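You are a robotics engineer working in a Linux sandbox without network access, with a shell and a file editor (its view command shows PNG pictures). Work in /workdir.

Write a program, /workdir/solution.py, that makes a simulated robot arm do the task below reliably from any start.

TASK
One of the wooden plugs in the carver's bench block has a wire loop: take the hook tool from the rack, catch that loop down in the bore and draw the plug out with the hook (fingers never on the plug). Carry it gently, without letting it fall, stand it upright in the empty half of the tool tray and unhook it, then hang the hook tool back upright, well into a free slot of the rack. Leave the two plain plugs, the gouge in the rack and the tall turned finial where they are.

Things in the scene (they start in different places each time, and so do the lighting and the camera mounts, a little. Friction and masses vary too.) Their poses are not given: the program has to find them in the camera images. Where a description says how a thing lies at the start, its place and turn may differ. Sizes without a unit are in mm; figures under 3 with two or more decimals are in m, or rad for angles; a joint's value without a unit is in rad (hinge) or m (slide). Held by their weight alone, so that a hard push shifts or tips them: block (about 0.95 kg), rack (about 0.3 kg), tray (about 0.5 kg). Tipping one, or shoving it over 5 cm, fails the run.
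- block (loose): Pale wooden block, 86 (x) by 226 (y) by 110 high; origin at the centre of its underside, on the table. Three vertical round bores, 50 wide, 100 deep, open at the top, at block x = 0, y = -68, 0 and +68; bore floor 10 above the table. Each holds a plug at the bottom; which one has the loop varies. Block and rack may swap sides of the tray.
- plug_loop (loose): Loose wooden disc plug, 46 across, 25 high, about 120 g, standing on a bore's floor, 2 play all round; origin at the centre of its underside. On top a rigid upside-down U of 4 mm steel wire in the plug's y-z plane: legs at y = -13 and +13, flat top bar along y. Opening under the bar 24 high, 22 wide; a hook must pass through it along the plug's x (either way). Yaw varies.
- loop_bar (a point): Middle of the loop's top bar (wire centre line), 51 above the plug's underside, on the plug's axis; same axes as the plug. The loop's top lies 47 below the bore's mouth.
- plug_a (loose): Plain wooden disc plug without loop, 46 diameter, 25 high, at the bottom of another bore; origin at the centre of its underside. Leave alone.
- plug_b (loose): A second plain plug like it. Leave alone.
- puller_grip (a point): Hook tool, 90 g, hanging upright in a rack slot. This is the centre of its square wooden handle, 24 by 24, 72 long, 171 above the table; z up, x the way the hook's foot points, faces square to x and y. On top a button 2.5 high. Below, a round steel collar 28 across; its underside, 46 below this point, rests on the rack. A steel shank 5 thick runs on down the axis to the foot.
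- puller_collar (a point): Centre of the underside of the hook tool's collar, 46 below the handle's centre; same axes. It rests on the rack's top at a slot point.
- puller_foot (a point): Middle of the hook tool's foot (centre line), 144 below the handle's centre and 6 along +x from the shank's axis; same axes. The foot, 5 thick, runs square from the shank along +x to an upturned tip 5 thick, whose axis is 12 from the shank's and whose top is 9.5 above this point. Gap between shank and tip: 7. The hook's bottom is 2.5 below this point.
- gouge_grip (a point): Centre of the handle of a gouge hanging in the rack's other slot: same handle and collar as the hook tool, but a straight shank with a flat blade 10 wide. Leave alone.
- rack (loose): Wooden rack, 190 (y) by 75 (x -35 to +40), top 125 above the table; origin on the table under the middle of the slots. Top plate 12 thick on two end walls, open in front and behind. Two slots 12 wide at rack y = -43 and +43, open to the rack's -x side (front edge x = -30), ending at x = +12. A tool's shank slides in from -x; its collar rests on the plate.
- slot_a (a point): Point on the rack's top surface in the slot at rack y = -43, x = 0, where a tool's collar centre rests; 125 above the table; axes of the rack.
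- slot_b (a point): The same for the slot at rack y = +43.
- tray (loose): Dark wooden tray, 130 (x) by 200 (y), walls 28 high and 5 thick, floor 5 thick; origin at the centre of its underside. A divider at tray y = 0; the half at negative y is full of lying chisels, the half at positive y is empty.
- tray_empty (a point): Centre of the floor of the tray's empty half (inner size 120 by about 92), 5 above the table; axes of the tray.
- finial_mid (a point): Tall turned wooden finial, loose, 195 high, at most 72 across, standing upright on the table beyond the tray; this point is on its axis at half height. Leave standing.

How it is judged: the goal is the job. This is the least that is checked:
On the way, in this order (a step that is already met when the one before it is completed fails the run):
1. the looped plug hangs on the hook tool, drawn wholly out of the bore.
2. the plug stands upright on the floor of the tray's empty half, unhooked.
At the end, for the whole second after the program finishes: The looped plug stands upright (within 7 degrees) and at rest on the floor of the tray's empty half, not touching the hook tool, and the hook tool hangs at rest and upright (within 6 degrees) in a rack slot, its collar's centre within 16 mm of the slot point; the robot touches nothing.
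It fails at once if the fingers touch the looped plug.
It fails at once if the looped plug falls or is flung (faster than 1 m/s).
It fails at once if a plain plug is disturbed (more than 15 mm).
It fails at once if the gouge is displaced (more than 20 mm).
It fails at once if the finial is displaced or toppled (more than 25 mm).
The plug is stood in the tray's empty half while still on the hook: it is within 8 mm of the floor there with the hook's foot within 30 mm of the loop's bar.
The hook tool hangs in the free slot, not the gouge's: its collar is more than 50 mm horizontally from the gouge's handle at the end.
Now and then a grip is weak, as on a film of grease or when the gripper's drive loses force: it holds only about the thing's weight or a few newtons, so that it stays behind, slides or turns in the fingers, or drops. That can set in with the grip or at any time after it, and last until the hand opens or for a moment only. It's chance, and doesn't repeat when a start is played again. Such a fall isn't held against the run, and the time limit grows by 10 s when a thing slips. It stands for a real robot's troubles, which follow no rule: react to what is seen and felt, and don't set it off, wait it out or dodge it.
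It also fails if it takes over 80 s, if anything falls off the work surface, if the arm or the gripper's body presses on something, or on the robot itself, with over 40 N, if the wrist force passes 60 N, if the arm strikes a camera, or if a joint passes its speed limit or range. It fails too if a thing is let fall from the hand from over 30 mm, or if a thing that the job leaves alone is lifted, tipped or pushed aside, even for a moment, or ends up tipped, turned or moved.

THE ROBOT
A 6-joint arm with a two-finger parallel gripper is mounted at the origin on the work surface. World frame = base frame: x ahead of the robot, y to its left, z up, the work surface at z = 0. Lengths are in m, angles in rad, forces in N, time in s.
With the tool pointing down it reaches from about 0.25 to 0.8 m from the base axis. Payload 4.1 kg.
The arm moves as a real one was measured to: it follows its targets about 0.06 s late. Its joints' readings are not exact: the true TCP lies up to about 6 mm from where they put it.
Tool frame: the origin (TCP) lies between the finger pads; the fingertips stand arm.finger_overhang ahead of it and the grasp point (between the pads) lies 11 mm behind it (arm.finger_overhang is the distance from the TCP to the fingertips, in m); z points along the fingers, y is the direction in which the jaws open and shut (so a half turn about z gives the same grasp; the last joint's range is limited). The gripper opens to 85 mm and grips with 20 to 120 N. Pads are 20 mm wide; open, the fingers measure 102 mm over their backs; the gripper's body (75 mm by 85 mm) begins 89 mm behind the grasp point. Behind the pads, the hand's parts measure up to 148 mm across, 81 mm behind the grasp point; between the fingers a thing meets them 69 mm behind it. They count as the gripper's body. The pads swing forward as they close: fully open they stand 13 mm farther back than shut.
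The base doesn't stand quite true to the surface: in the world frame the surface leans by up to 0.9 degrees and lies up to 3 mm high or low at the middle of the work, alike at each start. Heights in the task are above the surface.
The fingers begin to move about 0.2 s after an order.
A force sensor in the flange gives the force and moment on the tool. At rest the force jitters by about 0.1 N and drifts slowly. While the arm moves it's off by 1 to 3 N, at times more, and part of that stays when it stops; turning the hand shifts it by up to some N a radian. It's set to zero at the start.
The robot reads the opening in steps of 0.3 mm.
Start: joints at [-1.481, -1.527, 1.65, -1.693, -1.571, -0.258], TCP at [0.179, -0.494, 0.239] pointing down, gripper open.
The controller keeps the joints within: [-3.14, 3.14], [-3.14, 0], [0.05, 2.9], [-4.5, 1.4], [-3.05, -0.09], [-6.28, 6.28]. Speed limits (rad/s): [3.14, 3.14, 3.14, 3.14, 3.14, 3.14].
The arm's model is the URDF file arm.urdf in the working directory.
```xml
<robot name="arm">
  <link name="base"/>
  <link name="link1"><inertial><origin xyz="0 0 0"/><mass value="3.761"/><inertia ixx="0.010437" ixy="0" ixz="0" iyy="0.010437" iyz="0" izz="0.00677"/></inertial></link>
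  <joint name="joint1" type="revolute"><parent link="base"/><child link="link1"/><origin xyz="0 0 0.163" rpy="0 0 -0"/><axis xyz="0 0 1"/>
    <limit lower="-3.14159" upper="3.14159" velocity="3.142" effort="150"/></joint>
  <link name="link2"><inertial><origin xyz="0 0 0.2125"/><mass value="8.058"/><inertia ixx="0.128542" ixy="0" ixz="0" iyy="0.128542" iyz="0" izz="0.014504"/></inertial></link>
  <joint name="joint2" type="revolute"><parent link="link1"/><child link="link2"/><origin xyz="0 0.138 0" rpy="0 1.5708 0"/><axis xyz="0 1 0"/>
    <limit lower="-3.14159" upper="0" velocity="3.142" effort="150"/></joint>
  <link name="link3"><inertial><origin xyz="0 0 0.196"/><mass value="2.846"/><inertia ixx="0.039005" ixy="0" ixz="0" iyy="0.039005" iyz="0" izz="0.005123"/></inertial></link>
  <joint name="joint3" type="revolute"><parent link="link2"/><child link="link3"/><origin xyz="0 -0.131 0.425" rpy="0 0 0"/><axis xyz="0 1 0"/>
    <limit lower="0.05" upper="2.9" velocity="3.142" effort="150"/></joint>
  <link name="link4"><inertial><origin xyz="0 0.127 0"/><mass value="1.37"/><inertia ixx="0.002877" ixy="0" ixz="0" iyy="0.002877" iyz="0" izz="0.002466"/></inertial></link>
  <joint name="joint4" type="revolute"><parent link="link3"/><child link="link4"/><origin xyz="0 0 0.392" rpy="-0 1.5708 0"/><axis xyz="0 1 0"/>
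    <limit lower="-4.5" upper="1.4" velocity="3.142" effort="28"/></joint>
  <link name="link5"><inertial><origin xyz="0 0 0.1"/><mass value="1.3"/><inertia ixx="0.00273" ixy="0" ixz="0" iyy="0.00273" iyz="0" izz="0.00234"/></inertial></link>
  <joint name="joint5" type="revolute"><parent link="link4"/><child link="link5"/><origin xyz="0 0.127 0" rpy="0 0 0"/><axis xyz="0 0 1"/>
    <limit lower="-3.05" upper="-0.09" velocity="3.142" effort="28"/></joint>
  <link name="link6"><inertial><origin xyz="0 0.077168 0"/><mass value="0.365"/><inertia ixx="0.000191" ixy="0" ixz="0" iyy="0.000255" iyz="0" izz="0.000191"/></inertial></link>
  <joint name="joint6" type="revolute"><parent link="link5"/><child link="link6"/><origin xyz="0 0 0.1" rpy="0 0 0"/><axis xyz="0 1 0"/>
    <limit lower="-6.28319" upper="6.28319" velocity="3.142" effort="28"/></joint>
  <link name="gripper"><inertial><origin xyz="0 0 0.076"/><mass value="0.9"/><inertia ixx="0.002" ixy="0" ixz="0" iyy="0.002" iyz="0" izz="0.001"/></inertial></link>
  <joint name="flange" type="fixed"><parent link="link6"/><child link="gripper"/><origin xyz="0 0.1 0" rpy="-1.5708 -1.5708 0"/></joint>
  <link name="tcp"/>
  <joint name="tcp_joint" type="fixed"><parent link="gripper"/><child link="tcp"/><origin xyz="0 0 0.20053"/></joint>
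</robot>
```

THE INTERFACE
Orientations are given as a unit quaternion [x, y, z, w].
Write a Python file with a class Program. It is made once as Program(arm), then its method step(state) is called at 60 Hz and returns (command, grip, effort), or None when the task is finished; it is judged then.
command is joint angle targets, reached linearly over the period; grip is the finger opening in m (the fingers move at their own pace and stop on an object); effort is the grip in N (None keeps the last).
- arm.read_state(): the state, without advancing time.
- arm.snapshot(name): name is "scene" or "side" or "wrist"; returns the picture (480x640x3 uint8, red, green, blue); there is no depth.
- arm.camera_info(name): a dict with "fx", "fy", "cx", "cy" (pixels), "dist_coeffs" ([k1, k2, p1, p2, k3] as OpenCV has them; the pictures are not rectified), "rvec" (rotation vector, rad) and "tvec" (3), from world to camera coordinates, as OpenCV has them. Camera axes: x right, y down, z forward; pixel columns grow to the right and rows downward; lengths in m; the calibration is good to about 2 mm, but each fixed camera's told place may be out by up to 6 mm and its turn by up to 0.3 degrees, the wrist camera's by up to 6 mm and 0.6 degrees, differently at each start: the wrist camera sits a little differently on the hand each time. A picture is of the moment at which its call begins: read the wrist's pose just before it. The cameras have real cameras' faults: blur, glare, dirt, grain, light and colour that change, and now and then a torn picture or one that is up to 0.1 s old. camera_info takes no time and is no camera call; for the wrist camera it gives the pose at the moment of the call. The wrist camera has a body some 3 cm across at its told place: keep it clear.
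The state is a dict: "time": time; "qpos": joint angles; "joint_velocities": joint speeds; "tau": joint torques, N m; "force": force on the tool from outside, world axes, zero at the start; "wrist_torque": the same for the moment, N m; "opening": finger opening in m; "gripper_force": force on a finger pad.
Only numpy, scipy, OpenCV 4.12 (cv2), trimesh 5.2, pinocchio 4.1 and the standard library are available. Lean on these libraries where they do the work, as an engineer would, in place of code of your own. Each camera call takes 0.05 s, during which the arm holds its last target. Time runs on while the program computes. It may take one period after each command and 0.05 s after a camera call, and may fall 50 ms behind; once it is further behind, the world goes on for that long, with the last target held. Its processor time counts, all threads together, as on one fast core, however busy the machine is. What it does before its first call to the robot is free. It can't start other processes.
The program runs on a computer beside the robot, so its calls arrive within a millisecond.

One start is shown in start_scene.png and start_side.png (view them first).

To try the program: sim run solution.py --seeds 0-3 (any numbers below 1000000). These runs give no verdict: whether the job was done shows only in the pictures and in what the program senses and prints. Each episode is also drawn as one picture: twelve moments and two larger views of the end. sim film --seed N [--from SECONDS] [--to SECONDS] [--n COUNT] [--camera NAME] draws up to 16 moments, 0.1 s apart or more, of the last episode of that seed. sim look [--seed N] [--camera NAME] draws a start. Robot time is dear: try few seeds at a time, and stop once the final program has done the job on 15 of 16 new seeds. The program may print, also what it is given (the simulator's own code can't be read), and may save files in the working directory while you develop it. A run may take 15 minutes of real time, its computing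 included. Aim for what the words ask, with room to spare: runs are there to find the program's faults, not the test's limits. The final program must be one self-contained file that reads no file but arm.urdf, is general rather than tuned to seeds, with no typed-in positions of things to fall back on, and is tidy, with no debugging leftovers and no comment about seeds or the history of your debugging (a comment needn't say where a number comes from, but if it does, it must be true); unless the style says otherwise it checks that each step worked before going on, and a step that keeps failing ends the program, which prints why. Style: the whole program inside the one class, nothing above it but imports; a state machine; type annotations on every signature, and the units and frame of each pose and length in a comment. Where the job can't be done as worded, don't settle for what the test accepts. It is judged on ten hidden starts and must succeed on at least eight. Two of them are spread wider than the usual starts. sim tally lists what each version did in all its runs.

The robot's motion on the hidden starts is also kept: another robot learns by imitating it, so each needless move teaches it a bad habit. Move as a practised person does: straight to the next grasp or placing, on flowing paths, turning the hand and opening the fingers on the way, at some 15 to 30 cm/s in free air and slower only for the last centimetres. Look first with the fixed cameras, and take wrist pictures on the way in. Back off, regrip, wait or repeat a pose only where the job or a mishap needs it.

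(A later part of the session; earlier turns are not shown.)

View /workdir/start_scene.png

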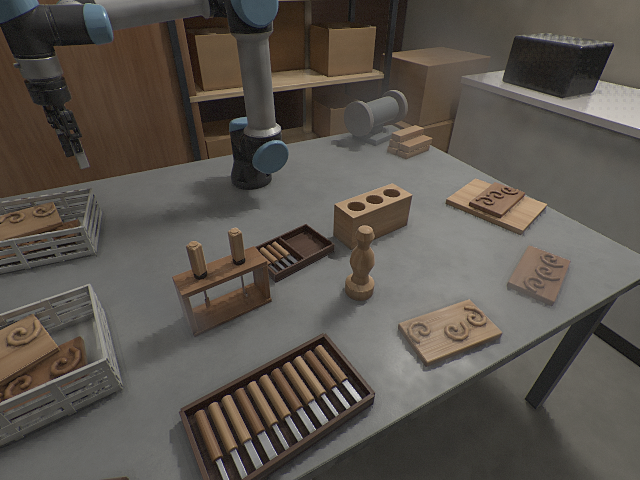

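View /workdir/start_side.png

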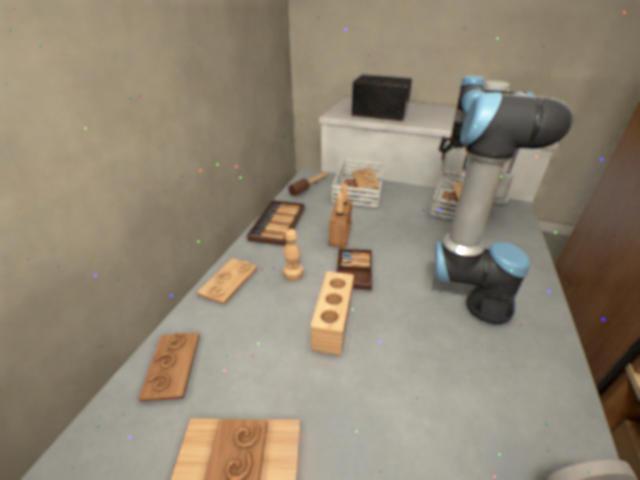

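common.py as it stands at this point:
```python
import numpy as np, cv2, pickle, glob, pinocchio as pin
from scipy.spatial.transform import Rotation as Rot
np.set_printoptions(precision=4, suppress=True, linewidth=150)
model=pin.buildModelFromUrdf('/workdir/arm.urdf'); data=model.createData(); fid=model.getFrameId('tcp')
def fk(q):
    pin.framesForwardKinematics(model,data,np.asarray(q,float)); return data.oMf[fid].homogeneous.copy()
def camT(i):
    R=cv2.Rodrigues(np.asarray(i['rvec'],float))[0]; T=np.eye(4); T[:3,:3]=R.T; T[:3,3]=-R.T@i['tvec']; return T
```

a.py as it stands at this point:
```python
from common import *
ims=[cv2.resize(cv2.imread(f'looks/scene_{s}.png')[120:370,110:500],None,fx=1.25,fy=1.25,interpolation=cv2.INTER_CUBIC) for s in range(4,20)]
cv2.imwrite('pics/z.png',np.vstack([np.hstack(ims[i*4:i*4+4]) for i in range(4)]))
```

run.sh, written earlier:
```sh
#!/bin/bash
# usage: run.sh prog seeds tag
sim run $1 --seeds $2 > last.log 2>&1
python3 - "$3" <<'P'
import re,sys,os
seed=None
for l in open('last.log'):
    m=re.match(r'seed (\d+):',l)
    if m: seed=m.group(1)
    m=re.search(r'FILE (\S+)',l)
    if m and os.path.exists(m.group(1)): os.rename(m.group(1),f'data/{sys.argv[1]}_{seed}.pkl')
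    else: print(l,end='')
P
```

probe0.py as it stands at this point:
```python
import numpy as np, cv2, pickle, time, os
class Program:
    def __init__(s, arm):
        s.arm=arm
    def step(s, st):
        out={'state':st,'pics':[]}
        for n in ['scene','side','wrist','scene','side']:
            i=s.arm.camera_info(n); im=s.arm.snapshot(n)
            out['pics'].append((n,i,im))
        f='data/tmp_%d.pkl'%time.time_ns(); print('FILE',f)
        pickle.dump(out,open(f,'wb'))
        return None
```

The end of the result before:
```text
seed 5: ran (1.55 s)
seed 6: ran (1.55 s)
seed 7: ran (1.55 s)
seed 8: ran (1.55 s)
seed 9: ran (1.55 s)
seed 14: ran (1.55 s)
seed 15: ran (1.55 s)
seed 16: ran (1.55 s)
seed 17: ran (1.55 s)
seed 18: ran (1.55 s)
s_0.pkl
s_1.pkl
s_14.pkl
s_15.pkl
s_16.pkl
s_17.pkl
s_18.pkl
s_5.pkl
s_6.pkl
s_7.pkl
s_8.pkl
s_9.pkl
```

```bash
cd /workdir; cat > a.py <<'E'
from common import *
S=[0,1,5,6,7,8,9,14,15,16,17,18]
D=[pickle.load(open(f'data/s_{s}.pkl','rb')) for s in S]
ims=[cv2.resize(d['pics'][1][2][140:400,200:520,::-1],None,fx=1.5,fy=1.5,interpolation=cv2.INTER_CUBIC) for d in D]
cv2.imwrite('pics/z.png',np.vstack([np.hstack(ims[i*4:i*4+4]) for i in range(3)]))
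ims=[cv2.resize(d['pics'][2][2][:,:,::-1],None,fx=.75,fy=.75,interpolation=cv2.INTER_AREA) for d in D]
cv2.imwrite('pics/z2.png',np.vstack([np.hstack(ims[i*4:i*4+4]) for i in range(3)]))
for d in D: print([ (round(p[1]['fx'],1),round(p[1]['cx'],1)) for p in d['pics'][:3]], d['state']['qpos'])
E
python3 a.py
```

View /workdir/pics/z.png

View /workdir/pics/z2.png

```text
[(366.4, 322.0), (335.1, 330.9), (487.6, 318.2)] [-1.4811 -1.5271  1.6496 -1.6932 -1.5708 -0.2581]
[(366.4, 322.0), (335.1, 330.9), (487.6, 318.2)] [-1.4811 -1.5271  1.6496 -1.6932 -1.5708 -0.2581]
[(366.4, 322.0), (335.1, 330.9), (487.6, 318.2)] [-1.4811 -1.5271  1.6496 -1.6932 -1.5708 -0.2581]
[(366.4, 322.0), (335.1, 330.9), (487.6, 318.2)] [-1.4811 -1.5271  1.6496 -1.6932 -1.5708 -0.2581]
[(366.4, 322.0), (335.1, 330.9), (487.6, 318.2)] [-1.4811 -1.5271  1.6496 -1.6932 -1.5708 -0.2581]
[(366.4, 322.0), (335.1, 330.9), (487.6, 318.2)] [-1.4811 -1.5271  1.6496 -1.6932 -1.5708 -0.2581]
[(366.4, 322.0), (335.1, 330.9), (487.6, 318.2)] [-1.4811 -1.5271  1.6496 -1.6932 -1.5708 -0.2581]
[(366.4, 322.0), (335.1, 330.9), (487.6, 318.2)] [-1.4811 -1.5271  1.6496 -1.6932 -1.5708 -0.2581]
[(366.4, 322.0), (335.1, 330.9), (487.6, 318.2)] [-1.4811 -1.5271  1.6496 -1.6932 -1.5708 -0.2581]
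[(366.4, 322.0), (335.1, 330.9), (487.6, 318.2)] [-1.4811 -1.5271  1.6496 -1.6932 -1.5708 -0.2581]
[(366.4, 322.0), (335.1, 330.9), (487.6, 318.2)] [-1.4811 -1.5271  1.6496 -1.6932 -1.5708 -0.2581]
[(366.4, 322.0), (335.1, 330.9), (487.6, 318.2)] [-1.4811 -1.5271  1.6496 -1.6932 -1.5708 -0.2581]
```

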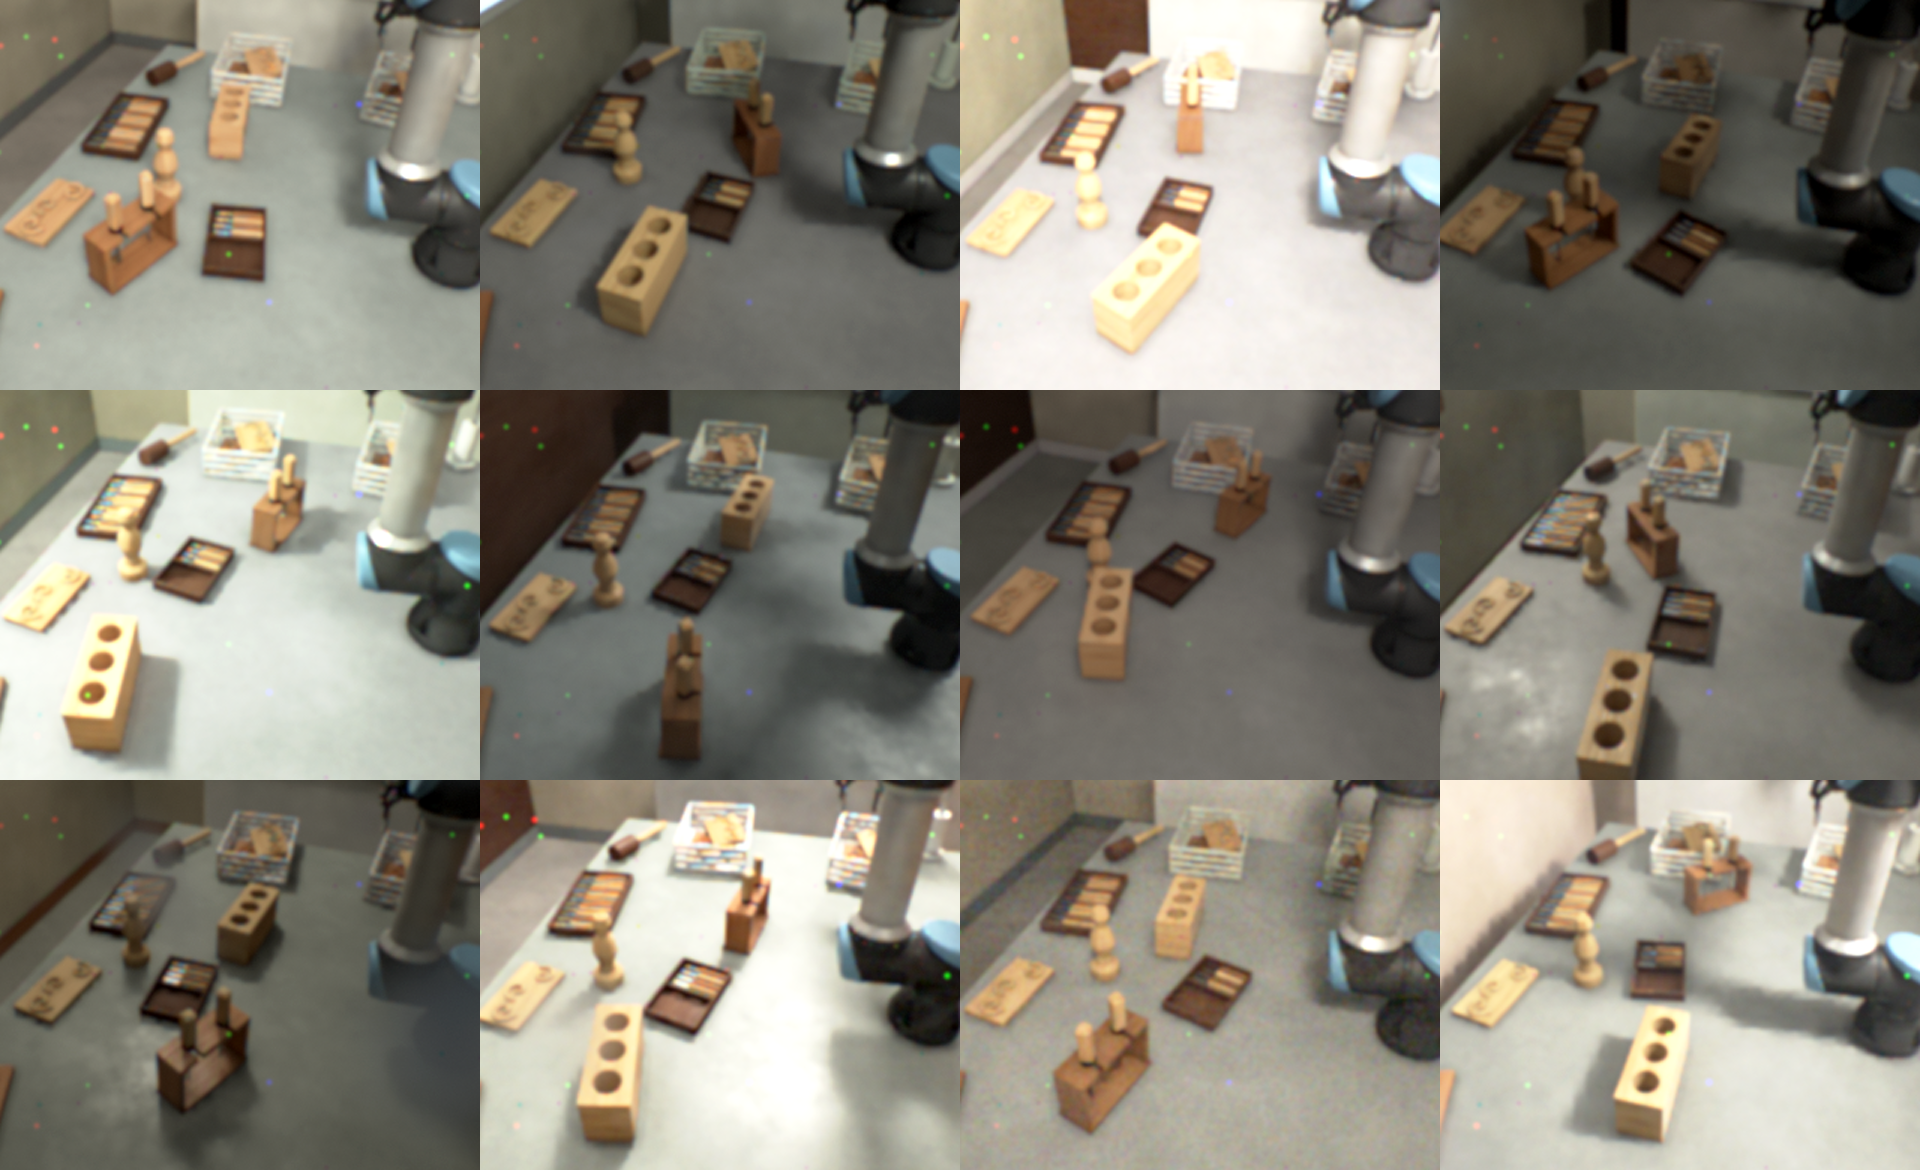

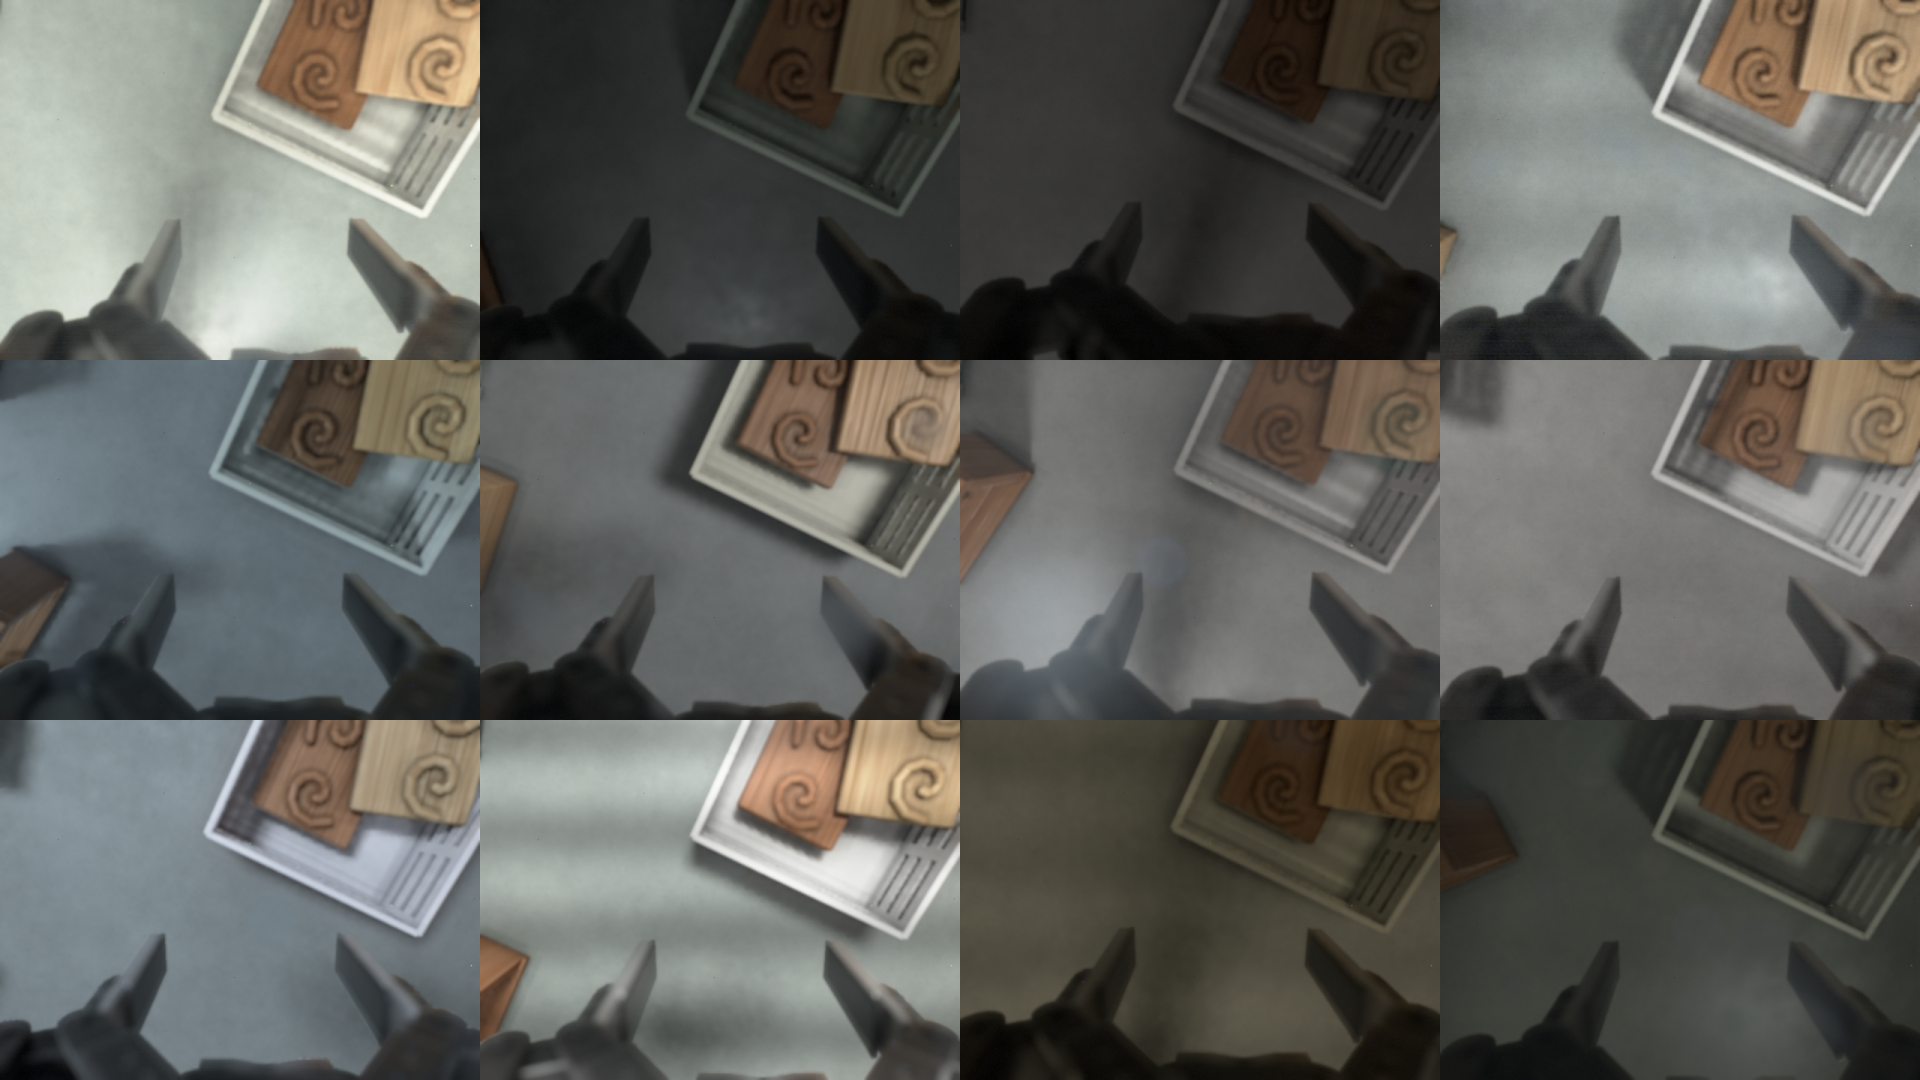

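```bash
cd /workdir; cat > coarse.py <<'E'
from common import *
import time
from scipy import fft
def project(i,P):
    R=cv2.Rodrigues(np.asarray(i['rvec'],float))[0]; C=P@R.T+i['tvec']
    x=C[...,0]/C[...,2]; y=C[...,1]/C[...,2]; k1,k2,p1,p2,k3=i['dist_coeffs']; r=np.minimum(x*x+y*y,1.5)
    f=1+r*(k1+r*(k2+r*k3))
    return np.stack([i['fx']*(x*f+2*p1*x*y+p2*(r+2*x*x))+i['cx'], i['fy']*(y*f+p1*(r+2*y*y)+2*p2*x*y)+i['cy']],-1)
def feat(im):
    f=cv2.GaussianBlur(im.astype(np.float32),(0,0),0.8)
    L=np.log(f+12)
    return np.dstack([L.mean(2),2*(L[...,0]-L[...,2])])
CELL=0.003; X0,Y0=0.15,-0.66; NX,NY=256,440
def plane(i,F,z):
    gx,gy=np.meshgrid(X0+CELL*(np.arange(NX//4)*4+1.5),Y0+CELL*(np.arange(NY//4)*4+1.5))
    uv=project(i,np.dstack([gx,gy,np.full_like(gx,z)])).astype(np.float32)
    uv=cv2.resize(uv,(NX,NY),interpolation=cv2.INTER_LINEAR)
    return cv2.remap(F,uv,None,cv2.INTER_LINEAR,borderMode=cv2.BORDER_REPLICATE)
def orient(W):
    gx=cv2.Sobel(W,-1,1,0,scale=1/8); gy=cv2.Sobel(W,-1,0,1,scale=1/8)
    a=cv2.GaussianBlur((gx*gx-gy*gy).sum(2),(0,0),1.); b=cv2.GaussianBlur((2*gx*gy).sum(2),(0,0),1.); e=cv2.GaussianBlur((gx*gx+gy*gy).sum(2),(0,0),1.)
    e=e+0.7*cv2.blur(e,(9,9))+0.02**2
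    return (a+1j*b)/e
def seg(a,b,st=0.003):
    a=np.array(a,float);b=np.array(b,float); n=max(1,int(round(np.linalg.norm(b-a)/st))); t=(np.arange(n)+.5)/n
    return np.hstack([a+t[:,None]*(b-a),np.tile((b-a)/np.linalg.norm(b-a),(n,1))])
def rect(x0,x1,y0,y1,z,st=0.003):
    c=[(x0,y0,z),(x1,y0,z),(x1,y1,z),(x0,y1,z)]
    return np.vstack([seg(c[k],c[(k+1)%4],st) for k in range(4)])
def circ(x,y,z,r,st=0.003):
    n=int(2*np.pi*r/st); a=np.arange(n)*2*np.pi/n
    return np.c_[x+r*np.cos(a),y+r*np.sin(a),np.full(n,z),-np.sin(a),np.cos(a),0*a]
M={'block':np.vstack([rect(-.043,.043,-.113,.113,.11)]+[circ(0,y,.11,.025) for y in(-.068,0,.068)]),
 'rack':np.vstack([rect(-.03,.04,-.095,.095,.125),rect(-.035,.04,-.095,.095,0.003)]+[rect(-.012,.012,y-.012,y+.012,.207) for y in (-.043,.043)]*2),
 'tray':np.vstack([rect(-.065,.065,-.1,.1,.028),seg((-.06,0,.028),(.06,0,.028))])}
def search(pics,name):
    m=M[name]; O={z:sum(orient(plane(i,F,z)) for i,F in pics) for z in np.unique(m[:,2])}
    best=np.full((NY,NX),-9.,np.float32); arg=np.zeros((NY,NX))
    S={z:fft.fft2(o.astype(np.complex64)) for z,o in O.items()}
    for yaw in np.radians(np.arange(-90,90,4)):
        c,s=np.cos(yaw),np.sin(yaw); acc=0
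        for z in O:
            k=m[m[:,2]==z]; T=np.zeros((NY,NX),np.complex64)
            np.add.at(T,(np.round((s*k[:,0]+c*k[:,1])/CELL).astype(int),np.round((c*k[:,0]-s*k[:,1])/CELL).astype(int)),-np.exp(2j*(np.arctan2(k[:,4],k[:,3])+yaw)))
            acc=acc+S[z]*np.conj(fft.fft2(T))
        sc=fft.ifft2(acc).real/len(m)
        arg[sc>best]=yaw; best=np.maximum(best,sc)
    out=[]
    for _ in range(3):
        r,c=np.unravel_index(best.argmax(),best.shape); out.append((X0+c*CELL,Y0+r*CELL,arg[r,c],best[r,c])); cv2.circle(best,(int(c),int(r)),8,-9,-1)
    return np.array(out)
if __name__=='__main__':
    ims=[]
    for s in [0,1,5,6,7,8,9,14,15,16,17,18]:
        d=pickle.load(open(f'data/s_{s}.pkl','rb')); pics=[(p[1],feat(p[2])) for p in d['pics'][:2]]
        im=cv2.resize(d['pics'][0][2][:,:,::-1],None,fx=1.25,fy=1.25)
        for n in M:
            t=time.time(); o=search(pics,n); print(s,n,o[0],o[1:,3],round(time.time()-t,2))
            x,y,a,_=o[0]; P=M[n][:,:3]@Rot.from_euler('z',a).as_matrix().T+[x,y,0]
            for u in (project(pics[0][0],P)+.5)*1.25: im[int(u[1])%600,int(u[0])%800]=(0,255,0)
        ims.append(im[150:460,130:620])
    cv2.imwrite('pics/z.png',np.vstack([np.hstack(ims[i*4:i*4+4]) for i in range(3)]))
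E
python3 coarse.py
```

View /workdir/pics/z.png

```text
0 block [ 0.567  -0.306   0.1745  0.8977] [0.6461 0.5429] 0.17
0 rack [ 0.621  0.225 -0.384  0.582] [0.4389 0.4299] 0.43
0 tray [0.441  0.102  0.2443 0.7549] [0.666  0.5923] 0.21
1 block [ 0.549   0.27   -0.0349  0.9513] [0.6035 0.5819] 0.18
1 rack [ 0.426  -0.231   0.5236  0.6074] [0.4386 0.3668] 0.43
1 tray [ 0.474   0.003  -0.1047  0.704 ] [0.5702 0.5621] 0.21
5 block [ 0.489   0.276  -0.3142  0.9602] [0.5581 0.5577] 0.24
5 rack [ 0.567  -0.345   0.2443  0.6593] [0.5413 0.4567] 0.44
5 tray [ 0.51   -0.003  -0.0349  0.7665] [0.6629 0.5742] 0.21
6 block [ 0.465  -0.201  -0.1047  1.0837] [0.6889 0.6469] 0.26
6 rack [ 0.618   0.186  -0.5236  0.5665] [0.3639 0.3388] 0.41
6 tray [ 0.417   0.099  -0.3142  0.7079] [0.6136 0.6045] 0.18
7 block [0.618  0.366  0.2443 1.1361] [0.739  0.7266] 0.17
7 rack [ 0.408  -0.258  -0.2443  0.5981] [0.3586 0.3356] 0.41
7 tray [ 0.57   -0.036  -0.1745  0.8694] [0.65  0.531] 0.18
8 block [ 0.474  -0.339  -0.1047  0.8692] [0.5443 0.4686] 0.2
8 rack [0.453  0.312  0.2443 0.4017] [0.3859 0.3552] 0.39
8 tray [ 0.555  -0.057  -0.1745  0.6979] [0.6073 0.584 ] 0.19
9 block [0.621  0.192  0.3142 1.0083] [0.7565 0.6477] 0.18
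9 rack [ 0.441  -0.384  -0.3142  0.5014] [0.4347 0.4075] 0.47
9 tray [ 0.558  -0.039  -0.2443  0.7006] [0.6742 0.5854] 0.2
14 block [0.474  0.369  0.1745 1.0334] [0.6769 0.6549] 0.25
14 rack [ 0.585  -0.177   0.733   0.5599] [0.4652 0.4363] 0.46
14 tray [0.438  0.048  0.1047 0.6903] [0.5776 0.4589] 0.21
15 block [ 0.513  -0.21   -0.1047  0.946 ] [0.5679 0.5462] 0.23
15 rack [ 0.468   0.267  -0.4538  0.4355] [0.3493 0.3263] 0.42
15 tray [ 0.861  -0.219   0.0349  0.6065] [0.5943 0.5827] 0.18
16 block [0.585  0.321  0.2443 1.0843] [0.738  0.6861] 0.2
16 rack [ 0.423  -0.222  -0.1047  0.5493] [0.4715 0.4116] 0.39
16 tray [ 0.513   0.057  -0.1745  0.7602] [0.5946 0.5801] 0.21
17 block [ 0.573  -0.201   0.1047  1.0089] [0.6677 0.661 ] 0.21
17 rack [ 0.558   0.324  -0.2443  0.4831] [0.4091 0.3928] 0.55
17 tray [ 0.444   0.009  -0.2443  0.6468] [0.6413 0.5712] 0.24
18 block [0.45   0.285  0.0349 0.7619] [0.4859 0.4638] 0.19
18 rack [ 0.465  -0.402  -0.8029  0.4506] [0.3328 0.3278] 0.4
18 tray [ 0.54   -0.045   0.2443  0.7272] [0.6575 0.5911] 0.19
```

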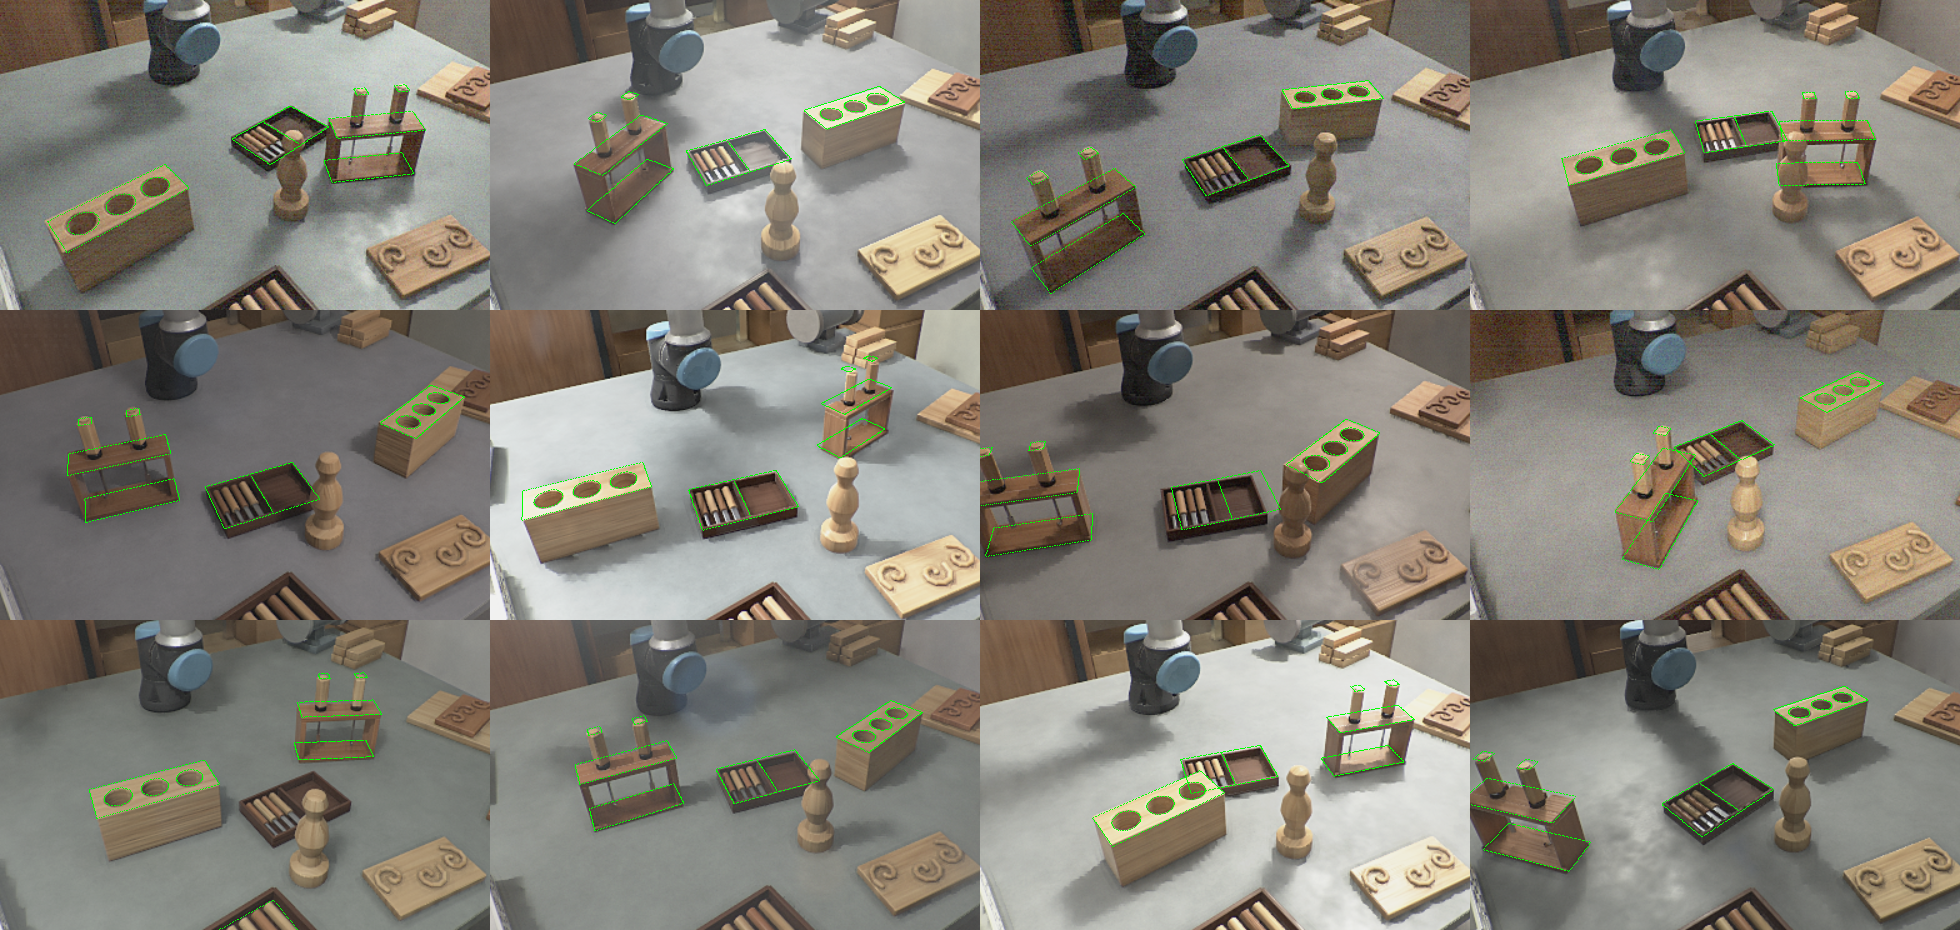

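```bash
cd /workdir; cat > head.txt <<'E'
import numpy as np, cv2, pickle, time, pinocchio as pin
from scipy.spatial.transform import Rotation as Rot
E
python3 - <<'E'
src=open('coarse.py').read().split("if __name__")[0].replace("from common import *","")
open('probe1.py','w').write(open('head.txt').read()+src+'''
class Program:
    def __init__(s, arm):
        s.arm=arm; s.m=pin.buildModelFromUrdf('arm.urdf'); s.d=s.m.createData(); s.f=s.m.getFrameId('tcp'); s.g=None
        s.out={'pics':[],'log':[]}; s.grip=0.085
    def ik(s,p):
        R=Rot.from_euler('z',p[3]).as_matrix()@np.diag([1,-1,-1.])@Rot.from_rotvec([p[4],p[5],0]).as_matrix()
        q=s.q.copy()
        for _ in range(4):
            pin.framesForwardKinematics(s.m,s.d,q); T=s.d.oMf[s.f]
            e=np.r_[p[:3]-T.translation,pin.log3(R@T.rotation.T)]
            q=q+np.linalg.solve(pin.computeFrameJacobian(s.m,s.d,q,s.f,pin.LOCAL_WORLD_ALIGNED),e)
        s.q=q
    def go(s,p,v=0.25):
        p=np.array(p,float); a=s.p.copy(); T=max(0.4,1.5*np.linalg.norm(p[:3]-a[:3])/v,1.3*np.abs(p[3:]-a[3:]).max()); n=int(T*60)
        for k in range(1,n+1):
            u=k/n; s.p=a+(p-a)*u**3*(10-15*u+6*u*u); s.ik(s.p); yield
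        for k in range(12): yield
    def snap(s,n='wrist'):
        st=s.arm.read_state(); i=s.arm.camera_info(n); s.out['pics'].append((n,i,s.arm.snapshot(n),st))
    def main(s):
        s.q=s.st['qpos'].copy(); s.p=np.array([0.1789,-0.4936,0.2391,np.arctan2(-.9401,.3408),0,0])
        s.snap('scene'); s.snap('side'); s.snap()
        pics=[(p[1],feat(p[2])) for p in s.out['pics'][:2]]
        r=search(pics,'rack')[0]; b=search(pics,'block')[0]; s.out['rack']=r; s.out['block']=b; print(r,b)
        def W(o,x,y,z): return [o[0]+np.cos(o[2])*x-np.sin(o[2])*y,o[1]+np.sin(o[2])*x+np.cos(o[2])*y,z]
        yield from s.go(W(r,-.14,-.01,.25)+[r[2]-np.pi/2,-0.35,0]); s.snap()
        yield from s.go(W(r,-.02,0,.25)+[r[2]-np.pi/2,0,0]); s.snap()
        yield from s.go(W(r,-.10,0,.24)+[r[2]-np.pi,0,0]); s.snap()
        yield from s.go(W(r,-.02,0,.24)+[r[2]-np.pi,0,0]); s.snap()
        yield from s.go(W(b,0,0.04,.29)+[b[2]-np.pi/2,0,0]); s.snap()
        yield from s.go(W(b,0.0,0,.26)+[b[2]-np.pi,0,0]); s.snap()
    def step(s, st):
        s.st=st
        if s.g is None: s.g=s.main()
        try: next(s.g)
        except StopIteration:
            f='data/tmp_%d.pkl'%time.time_ns(); print('FILE',f); pickle.dump(s.out,open(f,'wb')); return None
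        s.out['log'].append((st,s.q.copy()))
        return s.q,s.grip,60
''')
E
./run.sh probe1.py 5-7 v; cat > a.py <<'E'
from common import *
for s in [5,6,7]:
    d=pickle.load(open(f'data/v_{s}.pkl','rb')); ims=[p[2] for p in d['pics'][3:]]
    ims=[np.clip(im*(220/np.percentile(im,99)),0,255).astype(np.uint8) for im in ims]
    cv2.imwrite(f'pics/t{s}.png',np.vstack([np.hstack(ims[:3]),np.hstack(ims[3:6])])[:,:,::-1])
E
python3 a.py
```

View /workdir/pics/t5.png

View /workdir/pics/t6.png

View /workdir/pics/t7.png

```text
seed 5: ran (14.18 s, 0.33 s of it while the program computed)
  peaks (forces smoothed over 0.04 s; joint_speed as a share of its limit): {'wrist_N': 2.37, 'joint_speed': 0.44}
  printed:
    [ 0.567      -0.345       0.2443461   0.65927315] [ 0.489       0.276      -0.31415927  0.96022385]
seed 6: ran (15.9 s, 0.3 s of it while the program computed)
  peaks (forces smoothed over 0.04 s; joint_speed as a share of its limit): {'wrist_N': 2.39, 'joint_speed': 0.63}
  printed:
    [ 0.618       0.186      -0.52359878  0.56648421] [ 0.465      -0.201      -0.10471976  1.08371067]
seed 7: ran (14.34 s, 0.33 s of it while the program computed)
  peaks (forces smoothed over 0.04 s; joint_speed as a share of its limit): {'wrist_N': 2.35, 'joint_speed': 0.45}
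  printed:
    [ 0.408      -0.258      -0.2443461   0.59806281] [0.618     0.366     0.2443461 1.1361413]
seed 5 drawn, picture: /workdir/pics/film_15_5.png
seed 6 drawn, picture: /workdir/pics/film_15_6.png
seed 7 drawn, picture: /workdir/pics/film_15_7.png
3 run
```

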